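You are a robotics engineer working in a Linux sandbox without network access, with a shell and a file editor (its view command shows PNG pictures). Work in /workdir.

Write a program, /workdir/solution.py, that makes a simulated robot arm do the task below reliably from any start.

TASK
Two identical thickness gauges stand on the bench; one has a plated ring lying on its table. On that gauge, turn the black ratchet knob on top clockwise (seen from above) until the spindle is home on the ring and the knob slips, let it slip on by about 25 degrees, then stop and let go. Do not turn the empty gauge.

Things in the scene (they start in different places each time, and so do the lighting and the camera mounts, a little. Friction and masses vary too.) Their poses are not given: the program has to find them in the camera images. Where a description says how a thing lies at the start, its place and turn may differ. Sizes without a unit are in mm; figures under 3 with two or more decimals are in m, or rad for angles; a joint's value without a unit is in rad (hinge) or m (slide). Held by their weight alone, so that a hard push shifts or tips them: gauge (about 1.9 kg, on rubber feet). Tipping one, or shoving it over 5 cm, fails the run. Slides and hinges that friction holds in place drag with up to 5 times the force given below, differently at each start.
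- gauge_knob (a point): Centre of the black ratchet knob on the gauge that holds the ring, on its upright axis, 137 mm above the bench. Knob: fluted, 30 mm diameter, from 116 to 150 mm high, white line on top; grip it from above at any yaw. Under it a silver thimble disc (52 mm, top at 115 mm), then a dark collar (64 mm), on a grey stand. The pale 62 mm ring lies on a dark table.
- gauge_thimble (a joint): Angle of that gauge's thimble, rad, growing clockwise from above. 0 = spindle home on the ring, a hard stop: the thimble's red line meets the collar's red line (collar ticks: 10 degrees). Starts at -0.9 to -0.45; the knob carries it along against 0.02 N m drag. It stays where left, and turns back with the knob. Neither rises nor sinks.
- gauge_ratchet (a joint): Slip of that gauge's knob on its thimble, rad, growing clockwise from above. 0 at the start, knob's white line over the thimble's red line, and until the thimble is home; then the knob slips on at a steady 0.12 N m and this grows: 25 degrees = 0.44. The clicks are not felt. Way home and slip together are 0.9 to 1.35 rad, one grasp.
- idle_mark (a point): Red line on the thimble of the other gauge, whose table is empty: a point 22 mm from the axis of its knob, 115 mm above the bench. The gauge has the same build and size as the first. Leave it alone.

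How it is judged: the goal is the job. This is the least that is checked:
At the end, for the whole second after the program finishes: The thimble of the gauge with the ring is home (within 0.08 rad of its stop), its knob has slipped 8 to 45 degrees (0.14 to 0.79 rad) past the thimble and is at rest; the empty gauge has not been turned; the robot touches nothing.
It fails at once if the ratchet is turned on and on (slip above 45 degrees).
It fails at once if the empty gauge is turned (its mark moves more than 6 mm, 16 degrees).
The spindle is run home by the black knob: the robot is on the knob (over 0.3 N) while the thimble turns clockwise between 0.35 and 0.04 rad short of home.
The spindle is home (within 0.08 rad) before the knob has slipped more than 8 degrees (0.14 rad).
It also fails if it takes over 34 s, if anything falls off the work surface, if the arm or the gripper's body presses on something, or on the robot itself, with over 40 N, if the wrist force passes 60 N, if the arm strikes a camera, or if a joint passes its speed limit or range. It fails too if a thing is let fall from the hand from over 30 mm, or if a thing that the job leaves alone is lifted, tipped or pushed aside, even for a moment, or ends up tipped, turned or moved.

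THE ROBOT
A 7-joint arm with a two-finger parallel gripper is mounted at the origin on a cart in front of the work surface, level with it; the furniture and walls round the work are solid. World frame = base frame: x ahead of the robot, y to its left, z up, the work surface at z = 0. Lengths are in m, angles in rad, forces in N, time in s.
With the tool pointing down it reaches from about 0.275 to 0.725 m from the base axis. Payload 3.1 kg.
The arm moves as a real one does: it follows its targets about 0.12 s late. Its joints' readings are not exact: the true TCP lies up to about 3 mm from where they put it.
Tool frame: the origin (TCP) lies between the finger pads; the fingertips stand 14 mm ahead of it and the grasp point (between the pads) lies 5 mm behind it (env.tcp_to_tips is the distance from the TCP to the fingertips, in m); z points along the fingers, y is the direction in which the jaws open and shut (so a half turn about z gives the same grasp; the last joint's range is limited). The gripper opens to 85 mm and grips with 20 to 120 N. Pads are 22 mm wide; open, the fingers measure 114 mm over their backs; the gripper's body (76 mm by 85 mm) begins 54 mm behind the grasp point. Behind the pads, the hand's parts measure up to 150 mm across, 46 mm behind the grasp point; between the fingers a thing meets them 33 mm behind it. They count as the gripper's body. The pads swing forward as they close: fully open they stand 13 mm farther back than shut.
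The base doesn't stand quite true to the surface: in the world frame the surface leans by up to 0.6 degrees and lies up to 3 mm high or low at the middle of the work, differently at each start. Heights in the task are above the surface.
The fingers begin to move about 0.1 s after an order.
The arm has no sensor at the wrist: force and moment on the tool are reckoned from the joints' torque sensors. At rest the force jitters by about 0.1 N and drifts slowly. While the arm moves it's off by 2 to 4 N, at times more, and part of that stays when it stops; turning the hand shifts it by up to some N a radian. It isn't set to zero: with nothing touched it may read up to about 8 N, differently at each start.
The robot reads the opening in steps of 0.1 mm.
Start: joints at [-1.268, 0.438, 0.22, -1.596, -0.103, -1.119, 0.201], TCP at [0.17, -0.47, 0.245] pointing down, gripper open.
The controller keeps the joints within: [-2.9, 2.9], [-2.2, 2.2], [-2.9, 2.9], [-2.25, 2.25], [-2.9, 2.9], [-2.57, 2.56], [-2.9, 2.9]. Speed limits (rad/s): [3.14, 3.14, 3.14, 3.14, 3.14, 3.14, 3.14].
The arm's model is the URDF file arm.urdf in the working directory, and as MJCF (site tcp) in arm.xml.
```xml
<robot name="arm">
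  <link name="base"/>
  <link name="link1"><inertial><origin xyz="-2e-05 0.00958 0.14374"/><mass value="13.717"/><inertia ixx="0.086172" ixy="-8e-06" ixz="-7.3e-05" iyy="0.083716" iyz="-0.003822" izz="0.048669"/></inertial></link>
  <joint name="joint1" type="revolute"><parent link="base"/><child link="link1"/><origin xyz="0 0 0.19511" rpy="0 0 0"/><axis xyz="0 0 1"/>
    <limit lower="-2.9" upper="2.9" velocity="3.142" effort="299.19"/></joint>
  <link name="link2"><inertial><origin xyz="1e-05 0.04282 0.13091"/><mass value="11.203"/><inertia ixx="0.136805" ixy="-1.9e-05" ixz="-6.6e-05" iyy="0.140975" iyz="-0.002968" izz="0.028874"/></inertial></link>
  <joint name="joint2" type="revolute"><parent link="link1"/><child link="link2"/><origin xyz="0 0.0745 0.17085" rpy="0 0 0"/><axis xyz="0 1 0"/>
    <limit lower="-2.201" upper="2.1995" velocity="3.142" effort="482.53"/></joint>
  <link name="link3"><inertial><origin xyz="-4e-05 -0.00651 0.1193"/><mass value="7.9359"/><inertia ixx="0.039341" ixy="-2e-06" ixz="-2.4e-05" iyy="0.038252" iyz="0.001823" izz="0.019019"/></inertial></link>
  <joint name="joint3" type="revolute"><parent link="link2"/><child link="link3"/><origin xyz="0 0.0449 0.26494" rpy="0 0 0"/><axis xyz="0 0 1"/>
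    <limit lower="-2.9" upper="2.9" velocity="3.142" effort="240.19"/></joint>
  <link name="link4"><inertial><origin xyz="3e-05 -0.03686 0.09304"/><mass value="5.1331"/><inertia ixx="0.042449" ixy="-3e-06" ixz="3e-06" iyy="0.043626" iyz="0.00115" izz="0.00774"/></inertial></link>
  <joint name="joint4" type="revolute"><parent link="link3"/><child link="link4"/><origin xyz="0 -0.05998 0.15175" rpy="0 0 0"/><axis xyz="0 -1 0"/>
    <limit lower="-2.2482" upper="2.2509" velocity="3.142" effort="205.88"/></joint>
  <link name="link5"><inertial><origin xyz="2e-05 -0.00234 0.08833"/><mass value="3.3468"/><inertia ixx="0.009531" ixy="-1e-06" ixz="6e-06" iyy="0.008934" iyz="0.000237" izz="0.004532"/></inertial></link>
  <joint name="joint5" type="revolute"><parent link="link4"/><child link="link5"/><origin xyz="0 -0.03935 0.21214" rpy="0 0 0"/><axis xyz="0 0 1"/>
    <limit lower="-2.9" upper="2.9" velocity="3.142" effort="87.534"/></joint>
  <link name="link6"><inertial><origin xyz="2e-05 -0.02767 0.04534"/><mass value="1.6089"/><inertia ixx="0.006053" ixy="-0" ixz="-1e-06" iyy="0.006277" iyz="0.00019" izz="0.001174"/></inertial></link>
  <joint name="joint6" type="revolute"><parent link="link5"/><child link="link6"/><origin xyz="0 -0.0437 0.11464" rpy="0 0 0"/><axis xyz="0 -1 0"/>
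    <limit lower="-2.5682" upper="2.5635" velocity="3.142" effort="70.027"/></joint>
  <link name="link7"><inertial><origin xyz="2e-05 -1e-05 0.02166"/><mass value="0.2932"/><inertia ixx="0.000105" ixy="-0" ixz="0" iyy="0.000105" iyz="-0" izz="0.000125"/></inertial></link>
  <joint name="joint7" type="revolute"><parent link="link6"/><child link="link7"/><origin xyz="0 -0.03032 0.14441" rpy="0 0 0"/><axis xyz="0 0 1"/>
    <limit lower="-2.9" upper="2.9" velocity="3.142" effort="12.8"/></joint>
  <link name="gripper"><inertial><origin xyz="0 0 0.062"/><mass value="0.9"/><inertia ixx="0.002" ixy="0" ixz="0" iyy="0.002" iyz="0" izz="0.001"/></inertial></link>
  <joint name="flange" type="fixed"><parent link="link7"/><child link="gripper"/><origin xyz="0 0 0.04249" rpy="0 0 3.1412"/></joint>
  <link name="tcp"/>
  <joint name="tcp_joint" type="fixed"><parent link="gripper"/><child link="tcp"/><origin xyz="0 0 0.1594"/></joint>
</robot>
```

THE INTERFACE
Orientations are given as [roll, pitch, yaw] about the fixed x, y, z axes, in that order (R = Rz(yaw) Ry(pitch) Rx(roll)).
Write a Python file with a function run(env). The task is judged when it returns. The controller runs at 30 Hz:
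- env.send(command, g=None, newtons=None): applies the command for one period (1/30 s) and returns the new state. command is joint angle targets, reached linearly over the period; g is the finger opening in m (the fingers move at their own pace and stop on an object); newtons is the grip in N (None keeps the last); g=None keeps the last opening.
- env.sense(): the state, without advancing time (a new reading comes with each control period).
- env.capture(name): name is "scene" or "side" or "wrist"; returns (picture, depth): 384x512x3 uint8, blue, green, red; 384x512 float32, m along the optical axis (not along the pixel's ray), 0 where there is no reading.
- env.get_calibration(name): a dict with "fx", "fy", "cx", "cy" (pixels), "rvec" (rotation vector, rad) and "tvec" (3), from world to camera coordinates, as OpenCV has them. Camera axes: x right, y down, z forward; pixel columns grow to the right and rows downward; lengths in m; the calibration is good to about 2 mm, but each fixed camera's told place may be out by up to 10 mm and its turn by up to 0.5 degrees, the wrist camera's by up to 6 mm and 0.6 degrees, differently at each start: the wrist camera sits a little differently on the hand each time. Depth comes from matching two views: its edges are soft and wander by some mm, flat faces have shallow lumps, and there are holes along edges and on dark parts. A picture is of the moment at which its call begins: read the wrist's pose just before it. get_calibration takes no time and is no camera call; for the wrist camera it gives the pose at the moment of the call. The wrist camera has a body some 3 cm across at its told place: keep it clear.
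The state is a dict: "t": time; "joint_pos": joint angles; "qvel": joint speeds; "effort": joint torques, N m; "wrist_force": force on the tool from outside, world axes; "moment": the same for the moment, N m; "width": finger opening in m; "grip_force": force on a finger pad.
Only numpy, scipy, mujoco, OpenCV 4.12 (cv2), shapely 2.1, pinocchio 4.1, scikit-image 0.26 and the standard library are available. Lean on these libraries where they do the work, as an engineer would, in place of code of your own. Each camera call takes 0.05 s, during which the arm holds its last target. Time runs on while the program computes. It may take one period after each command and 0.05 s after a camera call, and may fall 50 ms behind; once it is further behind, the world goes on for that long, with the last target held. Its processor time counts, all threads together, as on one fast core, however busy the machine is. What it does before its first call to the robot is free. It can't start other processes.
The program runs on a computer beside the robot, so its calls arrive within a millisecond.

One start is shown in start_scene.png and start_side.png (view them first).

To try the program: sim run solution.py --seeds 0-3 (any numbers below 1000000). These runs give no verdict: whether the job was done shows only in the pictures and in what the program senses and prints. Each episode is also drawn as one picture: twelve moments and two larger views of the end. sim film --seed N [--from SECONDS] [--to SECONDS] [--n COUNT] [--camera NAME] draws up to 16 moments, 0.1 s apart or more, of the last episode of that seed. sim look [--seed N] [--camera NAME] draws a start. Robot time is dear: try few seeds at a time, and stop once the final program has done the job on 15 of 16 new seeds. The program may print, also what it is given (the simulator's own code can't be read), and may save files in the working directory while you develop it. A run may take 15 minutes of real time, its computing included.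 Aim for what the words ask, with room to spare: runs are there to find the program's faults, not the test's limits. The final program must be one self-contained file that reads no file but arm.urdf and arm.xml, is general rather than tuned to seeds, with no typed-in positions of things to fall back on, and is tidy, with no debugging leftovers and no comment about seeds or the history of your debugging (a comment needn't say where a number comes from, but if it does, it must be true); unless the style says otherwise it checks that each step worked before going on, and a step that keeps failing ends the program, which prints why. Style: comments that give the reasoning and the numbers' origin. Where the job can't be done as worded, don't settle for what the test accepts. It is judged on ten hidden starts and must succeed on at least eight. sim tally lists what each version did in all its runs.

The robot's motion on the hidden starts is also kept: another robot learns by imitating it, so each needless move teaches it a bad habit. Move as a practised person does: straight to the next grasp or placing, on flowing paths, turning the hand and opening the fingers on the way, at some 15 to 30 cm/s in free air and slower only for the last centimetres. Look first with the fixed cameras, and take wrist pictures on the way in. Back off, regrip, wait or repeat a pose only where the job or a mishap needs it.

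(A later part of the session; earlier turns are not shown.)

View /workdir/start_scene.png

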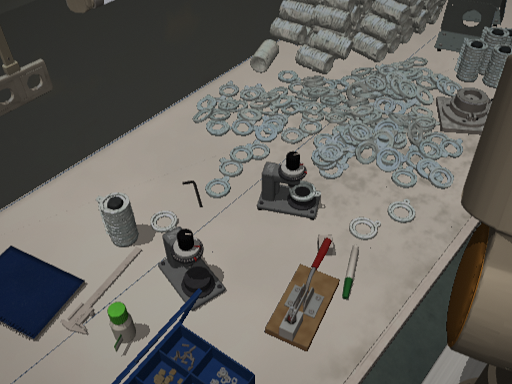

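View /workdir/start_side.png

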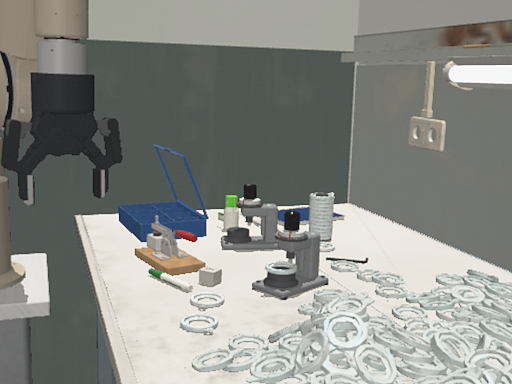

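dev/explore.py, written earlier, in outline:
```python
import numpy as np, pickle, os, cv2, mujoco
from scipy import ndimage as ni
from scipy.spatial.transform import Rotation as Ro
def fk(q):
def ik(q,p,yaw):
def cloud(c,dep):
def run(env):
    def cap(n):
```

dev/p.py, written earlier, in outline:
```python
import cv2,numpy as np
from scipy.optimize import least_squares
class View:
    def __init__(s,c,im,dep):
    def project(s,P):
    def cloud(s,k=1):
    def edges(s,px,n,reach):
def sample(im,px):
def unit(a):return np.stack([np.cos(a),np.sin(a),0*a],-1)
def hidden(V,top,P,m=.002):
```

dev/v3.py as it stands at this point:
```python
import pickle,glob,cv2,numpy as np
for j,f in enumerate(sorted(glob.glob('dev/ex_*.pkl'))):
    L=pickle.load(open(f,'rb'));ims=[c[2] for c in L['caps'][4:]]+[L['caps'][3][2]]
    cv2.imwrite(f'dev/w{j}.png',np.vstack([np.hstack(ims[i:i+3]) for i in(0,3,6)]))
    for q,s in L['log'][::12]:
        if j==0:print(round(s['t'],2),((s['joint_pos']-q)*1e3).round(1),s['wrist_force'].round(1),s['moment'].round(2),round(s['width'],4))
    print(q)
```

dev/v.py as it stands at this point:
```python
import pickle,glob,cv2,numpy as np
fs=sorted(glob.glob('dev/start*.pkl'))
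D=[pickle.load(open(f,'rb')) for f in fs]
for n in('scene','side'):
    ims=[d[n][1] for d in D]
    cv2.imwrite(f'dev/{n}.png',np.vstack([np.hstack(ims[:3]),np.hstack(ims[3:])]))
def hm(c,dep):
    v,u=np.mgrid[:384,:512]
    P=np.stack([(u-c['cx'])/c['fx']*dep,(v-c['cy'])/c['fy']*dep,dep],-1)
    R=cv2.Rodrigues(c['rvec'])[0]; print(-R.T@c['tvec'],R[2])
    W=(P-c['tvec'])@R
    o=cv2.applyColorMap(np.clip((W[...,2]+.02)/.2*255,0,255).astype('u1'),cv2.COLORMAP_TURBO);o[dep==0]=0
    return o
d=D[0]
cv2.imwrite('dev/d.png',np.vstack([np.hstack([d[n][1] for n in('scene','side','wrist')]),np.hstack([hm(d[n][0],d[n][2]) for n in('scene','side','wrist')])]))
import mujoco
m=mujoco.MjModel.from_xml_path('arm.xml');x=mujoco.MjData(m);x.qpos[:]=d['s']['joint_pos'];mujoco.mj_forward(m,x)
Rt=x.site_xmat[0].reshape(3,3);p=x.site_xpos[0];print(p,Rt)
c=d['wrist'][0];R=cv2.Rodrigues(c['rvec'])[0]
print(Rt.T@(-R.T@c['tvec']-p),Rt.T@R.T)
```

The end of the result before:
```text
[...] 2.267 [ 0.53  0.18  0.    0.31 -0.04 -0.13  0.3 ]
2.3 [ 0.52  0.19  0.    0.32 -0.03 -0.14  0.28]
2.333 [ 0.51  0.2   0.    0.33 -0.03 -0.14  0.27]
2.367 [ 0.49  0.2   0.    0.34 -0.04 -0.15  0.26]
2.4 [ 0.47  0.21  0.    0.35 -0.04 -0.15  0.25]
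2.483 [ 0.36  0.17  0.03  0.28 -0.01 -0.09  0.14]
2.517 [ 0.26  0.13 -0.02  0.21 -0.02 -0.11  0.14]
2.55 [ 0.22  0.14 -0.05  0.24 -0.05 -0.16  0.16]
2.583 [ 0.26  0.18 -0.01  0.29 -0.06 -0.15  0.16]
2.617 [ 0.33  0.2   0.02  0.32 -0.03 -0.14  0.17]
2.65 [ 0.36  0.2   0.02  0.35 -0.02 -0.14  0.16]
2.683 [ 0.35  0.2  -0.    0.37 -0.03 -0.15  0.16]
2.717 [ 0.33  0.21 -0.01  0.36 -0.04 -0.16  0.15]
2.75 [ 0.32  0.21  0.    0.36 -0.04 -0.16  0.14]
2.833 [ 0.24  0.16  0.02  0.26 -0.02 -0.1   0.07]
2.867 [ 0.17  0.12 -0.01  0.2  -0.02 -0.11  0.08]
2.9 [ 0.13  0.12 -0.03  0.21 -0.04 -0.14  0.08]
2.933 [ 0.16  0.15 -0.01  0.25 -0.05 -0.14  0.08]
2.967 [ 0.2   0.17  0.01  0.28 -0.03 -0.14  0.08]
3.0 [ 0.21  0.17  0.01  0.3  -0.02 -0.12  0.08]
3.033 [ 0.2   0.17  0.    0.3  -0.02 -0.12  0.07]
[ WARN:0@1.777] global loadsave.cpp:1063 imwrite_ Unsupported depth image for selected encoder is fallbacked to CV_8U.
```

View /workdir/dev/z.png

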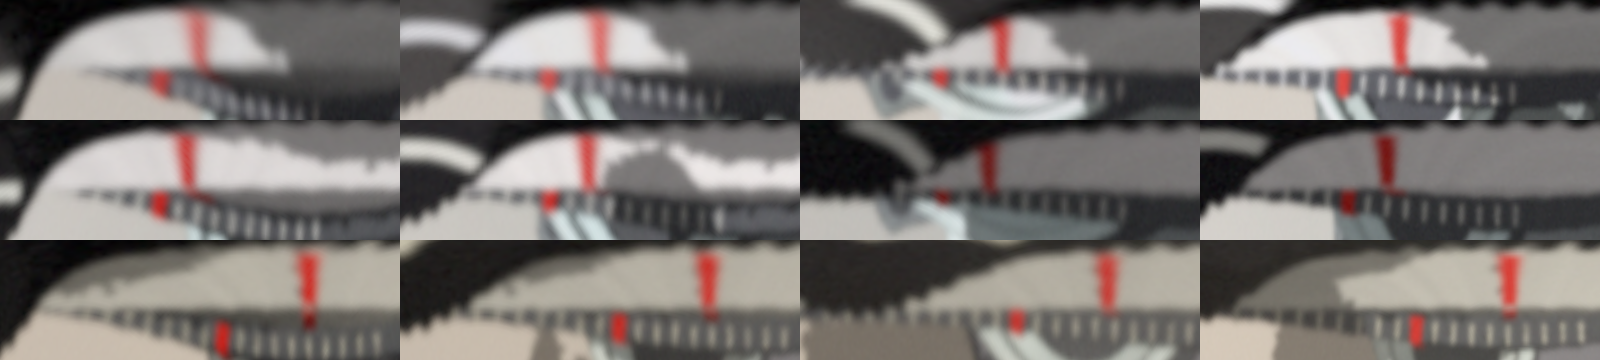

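```bash
cd /workdir; cat > dev/v6.py <<'E'
import pickle,glob,cv2,numpy as np,sys,time
sys.path.insert(0,'dev')
from explore import fk
from p import *
np.set_printoptions(suppress=True,linewidth=160)
out=[]
def ang(V,top,r,z):
    a=np.radians(np.arange(0,360,1.));P=top+unit(a)[None]*r[:,None,None]-[0,0,z]
    c=sample(V.im,V.project(P));red=((c[...,2]-c[...,:2].max(-1))/(c[...,2]+20)).mean(0)
    k=red.argmax();w=np.clip(red-red[k]/2,0,None)*(abs(np.arange(360)-k)<10)
    return round(float(w@np.arange(360)/w.sum()),1),round(float(red[k]),2)
for j,f in enumerate(sorted(glob.glob('dev/ex_*.pkl'))):
    L=pickle.load(open(f,'rb'));prior=fk(L['caps'][-1][4]['joint_pos'])[0];row=[]
    for i,(n,c,im,dep,s) in enumerate(L['caps'][4:]):
        V=View(c,im,dep);top,*_=fit(V,prior)
        print(ang(V,top,np.linspace(.019,.024,4),.035),[ang(V,top,np.linspace(.028,.031,4),z) for z in(.039,.042,.045,.048)])
        if i==0:front=np.radians(ang(V,top,np.linspace(.028,.031,4),.044)[0])
        if i in(0,1,6):
            P=V.cloud()-top+[0,0,.15];r=np.linalg.norm(P[:,:2],axis=1);f=unit(np.array(front));l=np.cross([0,0,1],f)
            print(' prof',[round(float(np.median(P[(abs(r-k/1e3)<.0005)&(abs(P[:,2]-.11)<.015),2])*1e3),1) for k in range(20,33)])
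            rr=np.linalg.norm(P-f*.025-P*[0,0,1],axis=1);print(' ringz',np.percentile(P[(rr<.028)&(rr>.02)&(P[:,2]<.07),2],[25,50,75]).round(4))
            g=np.arange(-.08,.08,.0004);row.append(sample(V.im,V.project(top-[0,0,.105]+g[None,:,None]*f-g[:,None,None]*l)))
    out.append(np.hstack(row))
    n,c,im,dep,s=L['caps'][-2];V=View(c,im,dep);p,Rt=fk(s['joint_pos'])
    du=[0,2,-9][j];dv=[0,0,-3][j]
    E=[V.edges(np.array([[u+du,v+dv]],float),np.array([d],float),6)[0][0] for u,v,d in((196,244,(0,-1)),(335,244,(0,-1)),(201,250,(1,0)),(327,250,(-1,0)))]
    cs=np.array([[E[2][0],E[0][1]],[E[3][0],E[1][1]]]);z=V.f[0]*s['width']/np.linalg.norm(cs[0]-cs[1])
    Q=(np.r_[(cs.mean(0)-V.c)/V.f,1]*z)@V.R+V.eye;print('corner mid in told tool frame',(Rt.T@(Q-p)*1e3).round(2),top[2])
cv2.imwrite('dev/z.png',(np.vstack(out)*1.3).clip(0,255).astype('u1'))
E
python3 dev/v6.py
```

View /workdir/dev/z.png

```text
(189.4, 0.38) [(164.0, 0.46), (159.3, 0.48), (154.7, 0.5), (150.4, 0.49)]
 prof [115.0, 115.1, 114.8, 114.9, 114.8, 114.4, 110.7, 108.8, 105.4, 105.2, 104.9, 104.0, 102.7]
 ringz [0.0439 0.0453 0.0473]
(189.9, 0.4) [(160.5, 0.43), (157.9, 0.46), (155.5, 0.44), (153.2, 0.37)]
 prof [115.1, 115.1, 115.0, 114.9, 114.6, 114.0, 111.5, 107.7, 105.5, 105.0, 104.7, 103.5, 101.7]
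 ringz [0.0441 0.0456 0.0479]
(190.8, 0.53) [(158.8, 0.41), (157.6, 0.46), (156.5, 0.42), (155.4, 0.31)]
(190.0, 0.5) [(157.2, 0.41), (157.0, 0.46), (156.7, 0.4), (185.9, 0.3)]
(190.4, 0.52) [(157.1, 0.34), (156.9, 0.44), (156.6, 0.44), (156.5, 0.33)]
(189.6, 0.38) [(189.6, 0.03), (187.1, 0.14), (185.5, 0.31), (184.0, 0.47)]
(189.9, 0.58) [(158.9, 0.57), (157.0, 0.58), (155.1, 0.58), (153.2, 0.58)]
 prof [115.0, 115.1, 115.0, 115.0, 114.7, 112.2, 106.9, 105.3, 105.2, 105.1, 104.5, 102.9, 101.8]
 ringz [0.0445 0.0456 0.0479]
(178.3, 0.03) [(153.7, 0.39), (155.4, 0.43), (157.0, 0.37), (158.4, 0.21)]
corner mid in told tool frame [5.26 1.41 8.9 ] 0.15103150735427526
(183.6, 0.54) [(164.3, 0.62), (160.1, 0.63), (156.0, 0.65), (152.0, 0.66)]
 prof [115.0, 114.9, 114.9, 114.7, 114.4, 112.2, 109.2, 105.5, 105.0, 104.6, 104.2, 103.6, 102.4]
 ringz [0.0369 0.0448 0.0471]
(183.9, 0.53) [(161.2, 0.52), (158.9, 0.55), (156.7, 0.52), (154.6, 0.44)]
 prof [114.9, 115.0, 114.8, 114.8, 114.6, 113.3, 109.9, 105.9, 105.0, 104.8, 104.2, 102.6, 100.9]
 ringz [0.0436 0.0452 0.0475]
(184.1, 0.56) [(159.4, 0.3), (158.1, 0.36), (156.8, 0.35), (155.5, 0.26)]
(184.7, 0.51) [(158.7, 0.31), (157.8, 0.4), (156.9, 0.39), (179.5, 0.3)]
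(184.3, 0.45) [(158.7, 0.32), (157.7, 0.38), (156.8, 0.32), (178.8, 0.34)]
(183.6, 0.29) [(181.9, 0.08), (180.0, 0.23), (178.2, 0.4), (176.4, 0.53)]
(183.3, 0.64) [(160.7, 0.59), (158.3, 0.63), (156.1, 0.64), (153.9, 0.62)]
 prof [115.0, 114.9, 114.9, 114.9, 114.7, 112.5, 107.1, 105.1, 104.8, 104.7, 104.3, 103.5, 102.1]
 ringz [0.044  0.0455 0.0476]
(255.5, 0.03) [(155.9, 0.42), (157.0, 0.43), (158.1, 0.29), (159.1, 0.13)]
corner mid in told tool frame [6.3  2.25 6.71] 0.1550024763933373
(244.3, 0.63) [(197.8, 0.69), (195.2, 0.7), (192.6, 0.71), (190.0, 0.7)]
 prof [115.1, 115.1, 115.1, 114.9, 114.7, 113.4, 109.6, 105.8, 105.3, 105.0, 104.5, 103.8, 102.4]
 ringz [0.044  0.0454 0.0475]
(243.9, 0.6) [(196.6, 0.66), (194.6, 0.66), (192.6, 0.66), (190.6, 0.66)]
 prof [115.0, 115.0, 114.9, 114.9, 114.7, 112.8, 108.0, 105.5, 105.1, 105.0, 104.3, 102.8, 101.3]
 ringz [0.0443 0.0453 0.0472]
(243.7, 0.57) [(196.1, 0.52), (194.5, 0.56), (193.0, 0.56), (191.5, 0.53)]
(243.6, 0.55) [(195.6, 0.5), (194.3, 0.52), (193.0, 0.47), (191.9, 0.4)]
(244.1, 0.56) [(196.1, 0.48), (194.7, 0.52), (193.3, 0.49), (192.0, 0.4)]
(243.5, 0.6) [(196.3, 0.4), (194.7, 0.45), (193.2, 0.4), (191.8, 0.29)]
(244.5, 0.6) [(196.0, 0.63), (194.5, 0.62), (193.0, 0.63), (191.5, 0.62)]
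 prof [115.1, 115.0, 114.9, 114.9, 114.7, 113.0, 108.3, 105.4, 105.2, 105.0, 104.6, 103.2, 102.1]
 ringz [0.0441 0.045  0.0475]
(244.0, 0.07) [(241.6, 0.14), (240.1, 0.24), (238.8, 0.27), (237.5, 0.21)]
corner mid in told tool frame [ 7.42 -3.48  7.33] 0.1516148287359961
```

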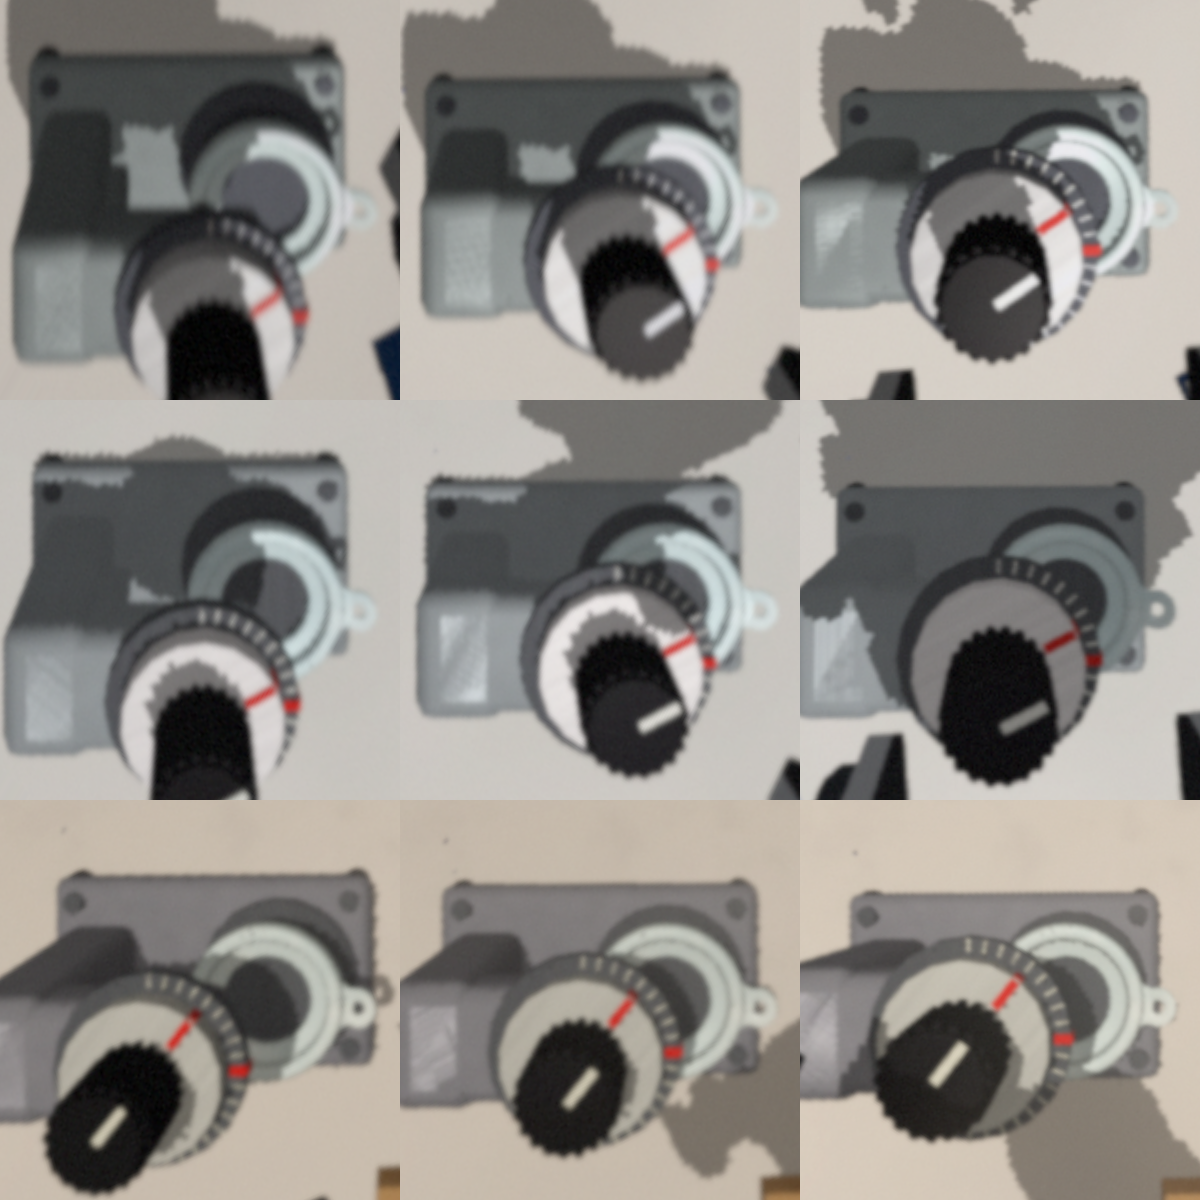

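```bash
cd /workdir; cat > solution.py <<'E'
"""Run the spindle of the gauge that holds the ring home, and let its ratchet slip 25 degrees.

The scene camera picks the gauge. Wrist pictures taken on the way in give the knob's
axis and the angle between the two red lines, which is the way home. The ratchet's
0.12 N m is lost in the error of the arm's moment reading, so the turn is made by
angle and checked by eye. Lengths are in m; azimuths grow anticlockwise from above.
"""
import cv2
import mujoco
import numpy as np
from scipy import ndimage
from scipy.optimize import least_squares
from scipy.spatial.transform import Rotation

# The gauge, from the task. Drops are measured down from the knob's top.
KNOB_TOP, KNOB_R = 0.150, 0.015
THIMBLE_DROP, THIMBLE_R = 0.035, 0.026
WAY_HOME = (0.45, 0.90)
SLIP = np.radians(25)
# The gauge, measured in wrist pictures. The ring's centre lies off the knob's axis,
# towards the collar's red line; RING_R is the middle of its pale band.
COLLAR_DROP = 0.0445
RING_DROP, RING_OFFSET, RING_R = 0.105, 0.026, 0.024

OPENING = 0.055             # 12 mm clear on each side of the knob, and a slim hand
# Tool x and z of the pads' inner tip corners on the camera's side at that opening,
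# as measured in wrist pictures.
TIP_CORNER = np.array([0.0091, 0.0, 0.0085])
GRIP = 40.0                 # N; at friction 0.5 this holds 0.6 N m, 5 times the ratchet's torque
TIP_CLEARANCE = 0.007       # fingertips above the thimble, which must not be touched
CRUISE_Z = 0.245            # as at the start; the tallest thing near the gauges is about 0.2
SPEED, ACCEL, BRAKE = 0.28, 0.6, 0.2    # the gentle braking makes the last centimetres slow
BUMP = 12.0                 # N; three times the force reading's error in motion
WRIST_LIMIT = 2.85          # just inside the last joint's range
DT, CAMERA_TIME = 1 / 30, 0.05
UP = np.array([0.0, 0.0, 1.0])


class StepFailed(Exception):
    """A step did not work; the message says why."""


class NoRing(StepFailed):
    """Seen from close by, the chosen gauge is the empty one."""


def heading(azimuth):
    """Level unit vectors at the given azimuths."""
    azimuth = np.asarray(azimuth, float)
    return np.stack([np.cos(azimuth), np.sin(azimuth), np.zeros_like(azimuth)], -1)


def circle(count):
    return heading(np.linspace(0, 2 * np.pi, count, endpoint=False))


def wrap(angle):
    return (angle + np.pi) % (2 * np.pi) - np.pi


def ease(u):
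    """Minimum-jerk step from 0 to 1."""
    u = np.clip(u, 0, 1)
    return u ** 3 * (10 - 15 * u + 6 * u * u)


# ---------------------------------------------------------------- seeing

def sample(image, pixels):
    """Interpolated image values at a two-dimensional array of pixel positions."""
    return cv2.remap(image, pixels.astype(np.float32), None, cv2.INTER_LINEAR,
                     borderMode=cv2.BORDER_REPLICATE)


class View:
    """A picture, its depth and the pose it was taken from."""

    def __init__(self, calibration, picture, depth):
        self.focal = np.array([calibration["fx"], calibration["fy"]])
        self.centre = np.array([calibration["cx"], calibration["cy"]])
        self.rot = Rotation.from_rotvec(calibration["rvec"]).as_matrix()
        self.eye = -self.rot.T @ calibration["tvec"]
        self.colour = picture.astype(np.float32)
        self.grey = cv2.cvtColor(self.colour, cv2.COLOR_BGR2GRAY)
        self.depth = depth

    def project(self, points):
        local = (points - self.eye) @ self.rot.T
        return local[..., :2] / local[..., 2:] * self.focal + self.centre

    def unproject(self, pixels, depth):
        rays = (pixels - self.centre) / self.focal
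        rays = np.concatenate([rays, np.ones_like(rays[..., :1])], -1)
        return (rays * np.asarray(depth)[..., None]) @ self.rot + self.eye

    def cloud(self):
        """World points of every second pixel, NaN where there is no depth."""
        depth = self.depth[::2, ::2]
        rows, cols = 2 * np.indices(depth.shape)
        return self.unproject(np.stack([cols, rows], -1), np.where(depth > 0, depth, np.nan))

    def edges(self, pixels, normals, reach):
        """Steepest dark-to-bright step within reach of each pixel: (place, contrast)."""
        steps = np.arange(-reach, reach + 0.1, 0.5)
        profile = sample(self.grey, pixels[:, None] + normals[:, None] * steps[:, None])
        rise, steps = profile[:, 4:] - profile[:, :-4], steps[2:-2]
        best = np.clip(rise.argmax(1), 1, len(steps) - 2)
        before, peak, after = (rise[np.arange(len(pixels)), best + k] for k in (-1, 0, 1))
        vertex = 0.5 * (before - after) / np.minimum(before - 2 * peak + after, -1e-6)
        return pixels + normals * (steps[best] + 0.5 * np.clip(vertex, -1, 1))[:, None], peak

    def hidden(self, points, lid, radius):
        """Whether an upright cylinder, its top centred at lid, hides points below that top."""
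        start = points[..., :2] - lid[:2]
        share = (lid[2] - points[..., 2:]) / (self.eye[2] - points[..., 2:])
        ray = (self.eye[:2] - points[..., :2]) * share
        nearest = np.clip(-(start * ray).sum(-1) / (ray * ray).sum(-1), 0, 1)
        return np.linalg.norm(start + ray * nearest[..., None], axis=-1) < radius


def ring_paleness(view, top, fronts):
    """Brightness of the ring's place against the thimble's, for the best of the azimuths.

    Ring and thimble are about equally pale, and the bare table is dark.
    """
    disc = top + 0.021 * circle(36) - THIMBLE_DROP * UP
    disc = disc[~view.hidden(disc, top, KNOB_R + 0.002)]
    thimble = np.median(sample(view.grey, view.project(disc[None])))
    band = (top - RING_DROP * UP + RING_OFFSET * heading(fronts)[:, None] + RING_R * circle(36))
    seen = ~view.hidden(band, top - THIMBLE_DROP * UP, 0.034)    # the collar, and 2 mm to spare
    grey = sample(view.grey, view.project(band))
    # The lower quartile: a circle that merely crosses the pale bench must not count.
    levels = [np.percentile(g[s], 25) for g, s in zip(grey, seen) if s.sum() >= 8]
    return max(levels) / thimble if levels else None


def find_gauges(view):
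    """Knob tops seen by the scene camera, good to 2 cm, the gauge with the ring first."""
    cloud = view.cloud()
    reach = np.linalg.norm(cloud[..., :2], axis=-1)
    workspace = (cloud[..., 0] > 0.25) & (reach < 0.76)
    bench = workspace & (np.abs(cloud[..., 2]) < 0.025)
    bench_z, bench_grey = np.median(cloud[bench, 2]), np.median(view.grey[::2, ::2][bench])
    height = cloud[..., 2] - bench_z
    black = view.colour[::2, ::2].max(-1) < 0.4 * bench_grey
    blobs, count = ndimage.label(ndimage.binary_closing(
        workspace & black & (height > 0.115) & (height < KNOB_TOP + 0.02)))

    # Slide a template, a black knob on a pale disc, round each black blob at knob height.
    grid = np.mgrid[-0.026:0.027:0.002, -0.026:0.027:0.002, 0:1].reshape(3, -1).T
    knob = np.vstack([0.012 * circle(10) - drop * UP for drop in (0, 0.016, 0.032)])
    disc = 0.021 * circle(30) - THIMBLE_DROP * UP
    found = []
    for label in 1 + np.flatnonzero(np.bincount(blobs.ravel())[1:] >= 12):
        guess = np.append(np.nanmedian(cloud[blobs == label, :2], 0), bench_z + KNOB_TOP)
        tops = guess + grid
        pale = disc[~view.hidden(guess + disc, guess, KNOB_R + 0.002)]
        dark, light = (sample(view.grey, view.project(tops[:, None] + part)).mean(1)
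                       for part in (knob, pale))
        best = np.argmax(light - 2 * dark)
        if light[best] > 2 * dark[best]:
            found.append((light[best] - 2 * dark[best], tops[best]))
    knobs = []
    for _, top in sorted(found, key=lambda item: -item[0]):
        if all(np.linalg.norm(top - other) > 0.064 for other in knobs):    # a collar's width
            knobs.append(top)
    fronts = np.radians(np.arange(0, 360, 6))
    return sorted(knobs[:2], key=lambda top: -(ring_paleness(view, top, fronts) or 0))


def fit_knob(view, guess):
    """Centre of the knob's top in a wrist picture, or None.

    Depth gives the height and a first centre; the outlines of knob and thimble, which
    are sharp where the depth's edges are soft, then give the axis.
    """
    points = view.cloud().reshape(-1, 3)
    points = points[np.linalg.norm(points[:, :2] - guess[:2], axis=1) < 0.05]
    cap = points[np.abs(points[:, 2] - guess[2]) < 0.016]
    if len(cap) < 60:
        return None
    cap = cap[np.abs(cap[:, 2] - np.percentile(cap[:, 2], 75, method="nearest")) < 0.003]
    top = cap.mean(0)
    out = circle(90)
    for reach in (7, 4):
        radius = np.linalg.norm(points[:, :2] - top[:2], axis=1)
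        drop = top[2] - points[:, 2]
        on_knob = (radius < 0.011) & (np.abs(drop) < 0.006)
        on_disc = (np.abs(radius - 0.021) < 0.003) & (np.abs(drop - THIMBLE_DROP) < 0.006)
        if min(on_knob.sum(), on_disc.sum()) < 15:
            return None
        top[2] -= (np.median(drop[on_knob]) + np.median(drop[on_disc]) - THIMBLE_DROP) / 2

        # The knob's outline is its foot on the camera's side and its top on the far side.
        near = out @ (view.eye - top) > KNOB_R
        rim = THIMBLE_R * out - THIMBLE_DROP * UP
        seen = ~view.hidden(top + rim, top, KNOB_R + 0.003)
        model = np.vstack([KNOB_R * out - np.outer(near, THIMBLE_DROP * UP), rim[seen]])
        to_bright = np.vstack([out, -out[seen]])
        part = np.repeat([0, 1], [len(out), seen.sum()])
        pixels = view.project(top + model)
        tangents = view.project(top + model + 1e-4 * np.cross(UP, to_bright)) - pixels
        normals = tangents[:, ::-1] * [-1, 1] / np.linalg.norm(tangents, axis=1, keepdims=True)
        edges, contrast = view.edges(pixels, normals, reach)

        def misfit(mm):
            # Shift in x and y, and a free radius for each part: flutes and blur change them.
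            moved = top + model + 1e-3 * (np.append(mm[:2], 0) + to_bright * mm[2 + part, None])
            gaps = ((view.project(moved) - edges) * normals).sum(1)
            return np.append(gaps[contrast > 8], 0.1 * mm[2:])

        fit = least_squares(misfit, np.zeros(4), loss="cauchy", f_scale=0.7, ftol=1e-3)
        top[:2] += 1e-3 * fit.x[:2]
    return top if (np.abs(fit.fun) < 1).sum() > 60 else None


def red_line(view, top, drop, radii, azimuths):
    """Azimuth of the red line in a band of the thimble or the collar, or None."""
    band = top - drop * UP + radii[:, None, None] * heading(azimuths)
    colour = sample(view.colour, view.project(band))
    # Red as a share of the brightness is about 0.5 on a line, in light or shade, else under 0.1.
    red = (colour[..., 2] - colour[..., :2].max(-1)) / (colour[..., 2] + 20)
    seen = ~view.hidden(band, top, KNOB_R)
    if drop > THIMBLE_DROP:
        seen &= ~view.hidden(band, top - THIMBLE_DROP * UP, THIMBLE_R)
    red = (red * seen).sum(0) / np.maximum(seen.sum(0), 2)
    peak = red.argmax()
    if red[peak] < 0.2:
        return None
    offsets = wrap(azimuths - azimuths[peak])
    weights = np.maximum(red - red[peak] / 2, 0) * (np.abs(offsets) < 0.17)
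    return azimuths[peak] + np.average(offsets, weights=weights)


def thimble_line(view, top):
    return red_line(view, top, THIMBLE_DROP, np.linspace(0.019, 0.024, 5),
                    np.radians(np.arange(360)))


def collar_line(view, top, thimble):
    """Sought only where home can lie, clockwise from the thimble's line."""
    return red_line(view, top, COLLAR_DROP, np.linspace(0.028, 0.031, 5),
                    thimble - np.arange(WAY_HOME[0] - 0.15, WAY_HOME[1] + 0.15, 0.015))


def white_line(view, top):
    """Azimuth of the knob's white line, or None. Its own direction needs no exact centre."""
    grid = np.mgrid[-0.018:0.018:0.0004, -0.018:0.018:0.0004, 0:1].reshape(3, 90, 90)
    grid = np.moveaxis(grid, 0, -1)
    # In the logarithm a thin bright ridge is as strong in shade as in light.
    face = np.log(sample(view.grey, view.project(top + grid)) + 10)
    ridge = ndimage.white_tophat(face, 13) * (np.linalg.norm(grid, axis=-1) < KNOB_R - 0.002)
    if ridge.max() < 0.4:
        return None
    blobs, _ = ndimage.label(ridge > ridge.max() / 2)
    line = grid[blobs == 1 + np.bincount(blobs.ravel())[1:].argmax(), :2]
    if len(line) < 30:
        return None
    spread, axes = np.linalg.eigh(np.cov(line.T))
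    if spread[1] < 6 * spread[0]:
        return None
    x, y = axes[:, 1] * np.sign(axes[:, 1] @ line.mean(0))
    return np.arctan2(y, x)


def mount_error(view, tcp, tool, width):
    """True place of the wrist camera less its told place, in the tool frame, or None.

    The told place may be 6 mm out, and turning about so wrong an axis would drag the
    gauge. The two fingertips' corners, a known width apart, show the error.
    """
    middle = tcp + tool @ TIP_CORNER
    distance = ((middle - view.eye) @ view.rot.T)[2]
    col, row = view.project(middle).astype(int)
    first_row = row - 25
    depth = view.depth[first_row:row + 45]
    near = (depth > 0) & (depth < distance + 0.012)
    corners = []
    for side in (-1, 1):
        # Depth tells the finger from any dark thing behind it; the picture gives the edge.
        cols = col + side * np.arange(40, 110)
        finger = near[:, cols]
        rows = np.flatnonzero(finger.sum(1) >= 4)
        if len(rows) < 15:
            return None
        u, v = np.median(cols[finger[rows[3:15]].argmax(1)]), first_row + rows[0]
        along = np.arange(4.0, 9.0)
        inner, inner_contrast = view.edges(np.c_[np.full(5, u), v + along],
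                                           np.tile([-side, 0], (5, 1)), 7)
        u = np.median(inner[:, 0])
        tip, tip_contrast = view.edges(np.c_[u + side * along, np.full(5, v)],
                                       np.tile([0, -1], (5, 1)), 7)
        if min(np.median(inner_contrast), np.median(tip_contrast)) < 12:
            return None
        corners.append([u, np.median(tip[:, 1])])
    left, right = np.array(corners)
    seen = view.unproject((left + right) / 2, view.focal[0] * width / np.linalg.norm(right - left))
    error = tool.T @ (middle - seen)
    return error if abs(left[1] - right[1]) < 3 and np.abs(error).max() < 0.01 else None


# ---------------------------------------------------------------- moving

class Arm:
    """Keeps the tool pointing down; a pose is (x, y, z, yaw)."""

    MOVING = [0, 1, 3, 4, 5, 6]    # six joints suffice, so the elbow's swivel stays as it is

    def __init__(self, env):
        self.model = mujoco.MjModel.from_xml_path("arm.xml")
        self.data = mujoco.MjData(self.model)
        self.env = env
        self.state = env.sense()
        self.joints = np.array(self.state["joint_pos"])
        tcp, tool = self.forward(self.joints)
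        self.pose = np.append(tcp, np.arctan2(tool[1, 0], tool[0, 0]))
        self.mount_errors = []

    def forward(self, joints):
        self.data.qpos[:] = joints
        mujoco.mj_kinematics(self.model, self.data)
        return self.data.site_xpos[0].copy(), self.data.site_xmat[0].reshape(3, 3).copy()

    def inverse(self, pose):
        wanted = Rotation.from_euler("xyz", [np.pi, 0, pose[3]]).as_matrix()
        joints, jacobian = self.joints.copy(), np.zeros((6, 7))
        for _ in range(40):
            tcp, tool = self.forward(joints)
            error = np.append(pose[:3] - tcp, Rotation.from_matrix(wanted @ tool.T).as_rotvec())
            if np.abs(error).max() < 1e-5:
                return joints
            mujoco.mj_comPos(self.model, self.data)
            mujoco.mj_jacSite(self.model, self.data, jacobian[:3], jacobian[3:], 0)
            step = np.linalg.solve(jacobian[:, self.MOVING], error)
            joints[self.MOVING] += step / max(1, np.abs(step).max() / 0.3)
        raise StepFailed(f"the arm cannot reach {pose[:3].round(3)}")

    @property
    def tcp(self):
        return self.forward(self.state["joint_pos"])[0]

    def step(self, pose, opening=None):
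        self.joints, self.pose = self.inverse(pose), pose
        self.state = self.env.send(self.joints, opening, GRIP)

    def wait(self, done, seconds, opening=None):
        """Hold the pose until done(state); False if that takes too long."""
        for _ in range(round(seconds / DT)):
            self.step(self.pose, opening)
            if done(self.state):
                return True
        return False

    def settle(self):
        self.wait(lambda state: np.abs(state["joint_pos"] - self.joints).max() < 0.01, 0.6)

    def glide(self, goal, seconds, force_limit=np.inf):
        start, force = self.pose, self.state["wrist_force"]
        for u in np.linspace(0, 1, round(seconds / DT) + 1)[1:]:
            self.step(start + (goal - start) * ease(u))
            if np.linalg.norm(self.state["wrist_force"] - force) > force_limit:
                raise StepFailed("the hand presses on the gauge")

    def travel(self, goal):
        # A minimum-jerk move peaks at 1.875 times its mean speed.
        distance, turn = np.linalg.norm((goal - self.pose)[:3]), abs(goal[3] - self.pose[3])
        self.glide(goal, max(0.7, 1.875 * distance / SPEED, turn))

    def capture(self, name):
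        return View(self.env.get_calibration(name), *self.env.capture(name))

    def look(self):
        """A wrist picture, its pose corrected by all that the fingertips have shown so far."""
        state = self.env.sense()
        view = self.capture("wrist")
        tcp, tool = self.forward(state["joint_pos"])
        if abs(state["width"] - OPENING) < 0.001:
            error = mount_error(view, tcp, tool, state["width"])
            if error is not None:
                self.mount_errors.append(error)
        if self.mount_errors:
            view.eye += tool @ np.median(self.mount_errors, 0)
        return view


def swoop(start, goal):
    """Level flight that curves into a straight descent on the goal: (times, poses)."""
    above = np.append(goal[:2], CRUISE_Z)
    inbound = above - start[:3]
    bend_in = above - inbound * min(1, 0.10 / np.linalg.norm(inbound))
    bend_out = goal[:3] + 0.04 * UP    # in line 17 mm before the fingertips pass the knob's top
    u = np.linspace(0, 1, 80)[:, None]
    points = np.vstack([start[:3] + (bend_in - start[:3]) * u[:-1],
                        (1 - u) ** 2 * bend_in + 2 * u * (1 - u) * above + u ** 2 * bend_out,
                        bend_out + (goal[:3] - bend_out) * u[1:]])
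    lengths = np.append(0, np.cumsum(np.linalg.norm(np.diff(points, axis=0), axis=1)))
    total = lengths[-1]
    along = total * ease(np.linspace(0, 1, 400))    # dense at the ends, where the speed is low
    speed = np.minimum(SPEED, np.sqrt(2 * np.clip(
        np.minimum(ACCEL * along, BRAKE * (total - along)), 0, None)))
    times = np.append(0, np.cumsum(2 * np.diff(along) / (speed[1:] + speed[:-1])))
    yaw = start[3] + (goal[3] - start[3]) * ease(along / (0.8 * total))
    return times, np.column_stack([np.interp(along, lengths, axis) for axis in points.T] + [yaw])


# ---------------------------------------------------------------- the job

class Gauge:
    """What is known of one gauge."""

    def __init__(self, top):
        self.top = top
        self.lines = []        # (thimble, collar) azimuths, one pair for each picture
        self.has_ring = False

    def study(self, view):
        """Take in a wrist picture; True if it showed the knob."""
        top = fit_knob(view, self.top)
        if top is None:
            return False
        self.top = top
        thimble = thimble_line(view, top)
        collar = None if thimble is None else collar_line(view, top, thimble)
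        if collar is not None:
            self.lines.append((thimble, collar))
            paleness = None if self.has_ring else ring_paleness(view, top, [collar])
            if paleness is not None:
                if paleness < 0.45:
                    raise NoRing("no ring on the gauge's table")
                self.has_ring = True
        return True

    @property
    def way_home(self):
        return np.median([thimble - collar for thimble, collar in self.lines])

    @property
    def home(self):
        collars = np.array(self.lines)[:, 1]
        return collars[0] + np.median(wrap(collars - collars[0]))


def grasp_pose(arm, top, yaw):
    return np.append(top - (THIMBLE_DROP - TIP_CLEARANCE - arm.env.tcp_to_tips) * UP, yaw)


def grasp_yaw(arm, top, course):
    """Flying sideways keeps the knob in the picture and clear of the fingers."""
    yaw = course - np.radians(100)
    # Clockwise is the last joint's positive way: leave room for the longest turn and a top-up.
    last = arm.inverse(grasp_pose(arm, top, yaw))[6] + WAY_HOME[1] + SLIP + 0.2
    return yaw + max(0, last - WRIST_LIMIT)


def approach(arm, gauge, yaw):
    """Fly in and lower the fingers round the knob, steering by three wrist pictures."""
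    times, poses = swoop(arm.pose, grasp_pose(arm, gauge.top, yaw))
    first_top = gauge.top
    # The first two pictures come from the front, where both red lines and the ring show.
    # The last, with the knob just under the fingertips, suffers least from the camera's tilt.
    cues = [lambda offset: np.linalg.norm(offset[:2]) < 0.125,
            lambda offset: np.linalg.norm(offset[:2]) < 0.055,
            lambda offset: offset[2] < 0.037]
    nudges = []                # (time, shift): each new estimate is blended in over 0.45 s
    clock, force = 0.0, None
    while clock < times[-1] or cues or clock < nudges[-1][0] + 0.45:
        due = bool(cues) and (cues[0](arm.tcp - gauge.top) or clock > times[-1])
        # The arm holds its target during a picture. Running half of that time ahead before
        # it and making up the other half after it keeps the flight even.
        clock += DT + due * CAMERA_TIME / 2
        pose = np.array([np.interp(clock, times, axis) for axis in poses.T])
        for since, shift in nudges:
            pose[:3] += shift * ease((clock - since) / 0.45)
        arm.step(pose, OPENING)
        if force is not None and np.linalg.norm(arm.state["wrist_force"] - force) > BUMP:
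            raise StepFailed("the fingers met something on the way down")
        if not due:
            continue
        cues.pop(0)
        seen = gauge.study(arm.look())
        clock += CAMERA_TIME / 2
        nudges.append((clock, gauge.top - first_top - sum(shift for _, shift in nudges)))
        if not cues:
            for known, what in ((seen, "knob"), (gauge.lines, "red lines"),
                                (gauge.has_ring, "ring"), (arm.mount_errors, "fingertips")):
                if not known:
                    raise StepFailed(f"the wrist camera did not make out the {what}")
            force = arm.state["wrist_force"]


def grip(arm):
    force = arm.state["wrist_force"]
    if not arm.wait(lambda state: state["grip_force"] > 0.7 * GRIP, 2.0, opening=0.0):
        raise StepFailed("the fingers did not close on the knob")
    if abs(arm.state["width"] - 2 * KNOB_R) > 0.004:
        raise StepFailed(f"the fingers closed to {1e3 * arm.state['width']:.0f} mm, not 30")
    if np.linalg.norm(arm.state["wrist_force"] - force) > BUMP:
        raise StepFailed("the grip is off the knob's axis")


def let_go(arm):
    """Open, then rise clear of the knob."""
    if not arm.wait(lambda state: state["width"] > 2 * KNOB_R + 0.01, 1.5, OPENING):
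        raise StepFailed("the fingers did not open")
    arm.travel(np.append(arm.pose[:2], [max(arm.pose[2], CRUISE_Z - 0.02), arm.pose[3]]))


def take_knob(arm, tops):
    """Grip the knob of the gauge with the ring, in three tries at most."""
    origin = arm.pose[:2]
    for attempt in range(3):
        gauge = Gauge(tops[0])
        x, y = gauge.top[:2] - origin
        course = np.arctan2(y, x)
        yaw = grasp_yaw(arm, gauge.top, course)
        if attempt:
            arm.travel(np.append((gauge.top - 0.18 * heading(course))[:2], [CRUISE_Z, yaw]))
        try:
            approach(arm, gauge, yaw)
            grip(arm)
            return gauge
        except StepFailed as failure:
            print(f"Try {attempt + 1}: {failure}.")
            let_go(arm)
            tops = tops[1:] if isinstance(failure, NoRing) else [gauge.top] + tops[1:]
            if not tops:
                raise StepFailed("neither gauge holds a ring") from failure
    raise StepFailed("could not grip the knob in three tries")


def turn(arm, gauge):
    """Turn home and on into the slip in one sweep; return the slip that the white line shows."""
    angle = gauge.way_home + SLIP
    for _ in range(3):
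        angle = min(angle, WRIST_LIMIT - arm.joints[6])
        arm.glide(arm.pose - [0, 0, 0, angle], 0.5 + angle, force_limit=2 * BUMP)
        arm.settle()
        line = white_line(arm.look(), gauge.top)
        if line is None:
            return None        # turning on blindly could overrun the ratchet
        slip = wrap(gauge.home - line)
        angle = SLIP - slip
        if angle < np.radians(8):    # more is left only if the pads have slid on the knob
            return slip
    raise StepFailed("the knob does not follow the hand")


def check(arm, gauge, slip):
    """From above, with the knob let go: is the thimble home, and the slip as asked?"""
    view = arm.look()
    top = fit_knob(view, gauge.top)
    if top is None:
        raise StepFailed("the knob was turned, but is not seen for the last check")
    thimble, knob = thimble_line(view, top), white_line(view, top)
    if knob is not None:
        slip = wrap(gauge.home - knob)
    if slip is None:
        raise StepFailed("the knob was turned, but its white line cannot be read")
    print(f"Way home {np.degrees(gauge.way_home):.1f} deg, slip {np.degrees(slip):.1f} deg, "
          f"knob {1e3 * np.linalg.norm((top - gauge.top)[:2]):.1f} mm from where it was.")
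    if abs(slip - SLIP) > np.radians(12):
        raise StepFailed("the slip is not as asked")
    if thimble is None:
        print("The thimble's line is out of sight; the knob only slips once it is home.")
        return
    short = wrap(thimble - gauge.home)
    print(f"The thimble's line is {np.degrees(short):.1f} deg from the collar's.")
    if abs(short) > 0.08:
        raise StepFailed("the thimble is not home")


def run(env):
    arm = Arm(env)
    try:
        for _ in range(3):
            tops = find_gauges(arm.capture("scene"))
            if len(tops) == 2:
                break
        if not tops:
            raise StepFailed("the scene camera shows no gauge")
        gauge = take_knob(arm, tops)
        try:
            slip = turn(arm, gauge)
        finally:
            let_go(arm)
        check(arm, gauge, slip)
        print("Done.")
    except StepFailed as failure:
        print(f"Stopped: {failure}.")
E
cat > dev/off.py <<'E'
import pickle,glob,sys,time,numpy as np
sys.path[:0]=['.','dev']
import solution as S
from explore import fk
np.set_printoptions(suppress=True,linewidth=160)
dg=lambda a:None if a is None else round(float(np.degrees(a)%360),1)
for f in sorted(glob.glob('dev/start*.pkl')):
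    t=time.time();V=S.View(*pickle.load(open(f,'rb'))['scene']);T=S.find_gauges(V);t=time.time()-t
    print([(k.round(3),round(float(S.ring_paleness(V,k,np.radians(np.arange(0,360,6)))),2)) for k in T],round(t,3))
for f in sorted(glob.glob('dev/ex_*.pkl')):
    L=pickle.load(open(f,'rb'));g=S.find_gauges(S.View(*L['caps'][0][1:4]))[0];print(g)
    for n,c,im,dep,s in L['caps'][4:]:
        t=time.time();V=S.View(c,im,dep);top=S.fit_knob(V,g);th=S.thimble_line(V,top);co=th and S.collar_line(V,top,th)
        me=S.mount_error(V,*fk(s['joint_pos']),s['width']) if s['width']<.056 else None
        print((top*1e3).round(1),dg(th),dg(co),dg(S.white_line(V,top)),co and S.ring_paleness(V,top,[co]),None if me is None else (me*1e3).round(2),round(time.time()-t,3))
E
python3 dev/off.py
```

```text
[(array([0.624, 0.167, 0.147]), 1.18), (array([ 0.551, -0.128,  0.147]), 1.08)] 0.038
[(array([0.618, 0.1  , 0.153]), 1.13), (array([ 0.591, -0.136,  0.153]), 1.08)] 0.028
[(array([0.567, 0.103, 0.142]), 1.09), (array([ 0.588, -0.105,  0.142]), 0.67)] 0.027
[(array([ 0.562, -0.043,  0.156]), 0.92), (array([ 0.584, -0.226,  0.156]), 0.84)] 0.027
[(array([ 0.546, -0.208,  0.152]), 1.02), (array([0.58 , 0.095, 0.152]), 1.01)] 0.027
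[(array([ 0.533, -0.132,  0.158]), 0.99), (array([0.636, 0.12 , 0.158]), 0.93)] 0.027
[0.56624301 0.10336998 0.14231332]
[568.3  98.7 150.4] 189.4 155.4 193.4 0.8399388 None 0.031
[568.6  98.3 150.7] 189.9 155.7 192.3 0.84591436 None 0.018
[568.5  97.9 150.9] 190.8 156.6 191.2 None None 0.017
[568.4  97.1 150.8] 190.2 156.6 191.5 None None 0.016
[568.4  97.2 150.8] 190.4 156.4 192.1 None [ 3.92 -1.42 -0.5 ] 0.017
[568.6  97.3 150.9] 191.5 None 192.0 None [ 3.91 -1.4  -0.47] 0.017
[572.1  99.8 150.8] 189.9 155.4 191.0 1.0571787 [ 3.94 -1.41 -0.55] 0.019
[569.3  93.1 151. ] None None 191.7 None [ 3.92 -1.4  -0.54] 0.017
[ 0.56178443 -0.04400375  0.15602775]
[572.7 -39.4 156.4] 183.6 156.7 185.5 0.8334936 None 0.018
[573.1 -40.1 155.7] 183.8 156.9 185.0 0.83297336 None 0.017
[573.4 -40.6 155.1] 184.1 156.8 185.3 None None 0.017
[573.3 -40.5 154.9] 184.7 157.2 185.5 None None 0.017
[573.5 -40.9 154.9] 184.2 157.5 185.0 None [ 2.89 -2.24  1.64] 0.017
[573.5 -41.5 155.1] 183.7 None 185.6 None [ 2.83 -2.25  1.72] 0.018
[575.8 -39.  155.1] 183.3 156.4 185.8 0.8684387 [ 2.84 -2.26  1.76] 0.02
[574.6 -44.7 155. ] None None 185.4 None [ 2.87 -2.25  1.6 ] 0.017
[0.62562752 0.16670391 0.14665605]
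Traceback (most recent call last):
  File "/workdir/dev/off.py", line 13, in <module>
    t=time.time();V=S.View(c,im,dep);top=S.fit_knob(V,g);th=S.thimble_line(V,top);co=th and S.collar_line(V,top,th)
                                                            ~~~~~~~~~~~~~~^^^^^^^
  File "/workdir/solution.py", line 236, in thimble_line
    return red_line(view, top, THIMBLE_DROP, np.linspace(0.019, 0.024, 5),
  File "/workdir/solution.py", line 219, in red_line
    band = top - drop * UP + radii[:, None, None] * heading(azimuths)
           ~~~~^~~~~~~~~~~
TypeError: unsupported operand type(s) for -: 'NoneType' and 'float'
```

```bash
cd /workdir; python3 - <<'E'
s=open('solution.py').read()
a=s.index('def ring_paleness');b=s.index('def find_gauges')
s=s[:a]+'''def ring_evidence(view, top, fronts):
    """Of 36 points round the ring's place, how many (show a ring, are in sight), by azimuth.

    The bare table is dark, and the bench, though as pale as the ring, lies 45 mm lower.
    """
    disc = top + 0.021 * circle(36) - THIMBLE_DROP * UP
    disc = disc[~view.hidden(disc, top, KNOB_R + 0.002)]
    thimble = np.median(sample(view.grey, view.project(disc[None])))
    band = top - RING_DROP * UP + RING_OFFSET * heading(fronts)[:, None] + RING_R * circle(36)
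    seen = ~view.hidden(band, top - THIMBLE_DROP * UP, 0.034)    # the collar, and 2 mm to spare
    pixels = view.project(band)
    pale = sample(view.grey, pixels) > 0.5 * thimble
    level = np.abs(view.unproject(pixels, sample(view.depth, pixels)) - band)[..., 2] < 0.018
    return (seen & pale & level).sum(1), seen.sum(1)


'''+s[b:]
s=s.replace("-(ring_paleness(view, top, fronts) or 0))","-ring_evidence(view, top, fronts)[0].max())")
s=s.replace('''            paleness = None if self.has_ring else ring_paleness(view, top, [collar])
            if paleness is not None:
                if paleness < 0.45:
''','''            (ring,), (in_sight,) = ring_evidence(view, top, [collar])
            if not self.has_ring and in_sight >= 8:
                if ring < 0.4 * in_sight:
''')
open('solution.py','w').write(s)
s=open('dev/off.py').read()
s=s.replace("round(float(S.ring_paleness(V,k,np.radians(np.arange(0,360,6)))),2)","ev(V,k)").replace("S.ring_paleness(V,top,[co])","S.ring_evidence(V,top,[co])")
s=s.replace("for f in sorted(glob.glob('dev/start","""def ev(V,k):
    a,b=S.ring_evidence(V,k,np.radians(np.arange(0,360,6)));i=a.argmax();th=S.thimble_line(V,k);co=th and S.collar_line(V,k,th)
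    return int(a[i]),int(b[i]),int(i*6),dg(th),dg(co),co and [int(x[0]) for x in S.ring_evidence(V,k,[co])]
for f in sorted(glob.glob('dev/start""")
open('dev/off.py','w').write(s)
E
python3 dev/off.py
```

```text
[(array([ 0.551, -0.128,  0.147]), (18, 18, 186, 253.3, 197.8, [18, 18])), (array([0.624, 0.167, 0.147]), (1, 19, 198, 205.2, 167.2, [0, 19]))] 0.02
[(array([ 0.591, -0.136,  0.153]), (19, 19, 168, 230.4, 179.5, [19, 19])), (array([0.618, 0.1  , 0.153]), (0, 7, 0, 199.9, 154.8, [0, 18]))] 0.014
[(array([0.567, 0.103, 0.142]), (19, 19, 144, 193.1, 156.0, [19, 19])), (array([ 0.588, -0.105,  0.142]), (0, 10, 0, 194.5, 153.9, [0, 19]))] 0.013
[(array([ 0.562, -0.043,  0.156]), (19, 19, 144, 188.9, 157.1, [19, 19])), (array([ 0.584, -0.226,  0.156]), (1, 18, 204, 225.1, 191.0, [0, 18]))] 0.013
[(array([ 0.546, -0.208,  0.152]), (18, 19, 174, 209.4, 179.0, [18, 19])), (array([0.58 , 0.095, 0.152]), (1, 19, 174, 203.0, 166.2, [0, 19]))] 0.014
[(array([0.636, 0.12 , 0.158]), (19, 19, 138, 184.3, 142.2, [18, 19])), (array([ 0.533, -0.132,  0.158]), (0, 12, 0, 181.9, 150.8, [0, 19]))] 0.013
[0.56624301 0.10336998 0.14231332]
[568.3  98.7 150.4] 189.4 155.4 193.4 (array([14]), array([14])) None 0.023
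[568.6  98.3 150.7] 189.9 155.7 192.3 (array([12]), array([12])) None 0.016
[568.5  97.9 150.9] 190.8 156.6 191.2 (array([0]), array([0])) None 0.016
[568.4  97.1 150.8] 190.2 156.6 191.5 (array([0]), array([0])) None 0.016
[568.4  97.2 150.8] 190.4 156.4 192.1 (array([0]), array([0])) [ 3.92 -1.42 -0.5 ] 0.017
[568.6  97.3 150.9] 191.5 None 192.0 None [ 3.91 -1.4  -0.47] 0.014
[572.1  99.8 150.8] 189.9 155.4 191.0 (array([13]), array([13])) [ 3.94 -1.41 -0.55] 0.012
[569.3  93.1 151. ] None None 191.7 None [ 3.92 -1.4  -0.54] 0.014
[ 0.56178443 -0.04400375  0.15602775]
[572.7 -39.4 156.4] 183.6 156.7 185.5 (array([14]), array([15])) None 0.012
[573.1 -40.1 155.7] 183.8 156.9 185.0 (array([12]), array([12])) None 0.012
[573.4 -40.6 155.1] 184.1 156.8 185.3 (array([3]), array([3])) None 0.012
[573.3 -40.5 154.9] 184.7 157.2 185.5 (array([0]), array([0])) None 0.012
[573.5 -40.9 154.9] 184.2 157.5 185.0 (array([0]), array([0])) [ 2.89 -2.24  1.64] 0.012
[573.5 -41.5 155.1] 183.7 None 185.6 None [ 2.83 -2.25  1.72] 0.012
[575.8 -39.  155.1] 183.3 156.4 185.8 (array([14]), array([14])) [ 2.84 -2.26  1.76] 0.013
[574.6 -44.7 155. ] None None 185.4 None [ 2.87 -2.25  1.6 ] 0.011
[ 0.55185477 -0.12771274  0.14665605]
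[ 552.8 -127.5  152.1] 244.3 193.0 245.2 (array([18]), array([18])) None 0.02
[ 553.1 -127.9  151.9] 243.9 193.0 244.8 (array([16]), array([16])) None 0.018
[ 553.3 -128.1  151.6] 243.7 193.3 244.5 (array([12]), array([12])) None 0.018
[ 553.3 -128.2  151.5] 243.6 193.2 244.4 (array([10]), array([10])) None 0.018
[ 553.2 -128.2  151.5] 244.1 193.5 244.2 (array([9]), array([9])) [2.02 3.62 0.52] 0.019
[ 553.3 -128.5  151.7] 243.5 193.3 244.5 (array([8]), array([8])) [2.02 3.61 0.49] 0.02
[ 556.3 -131.8  151.7] 244.5 193.3 244.9 (array([17]), array([17])) [1.99 3.6  0.54] 0.021
[ 549.1 -129.7  151.6] None None 243.5 None [2.03 3.6  0.54] 0.019
```

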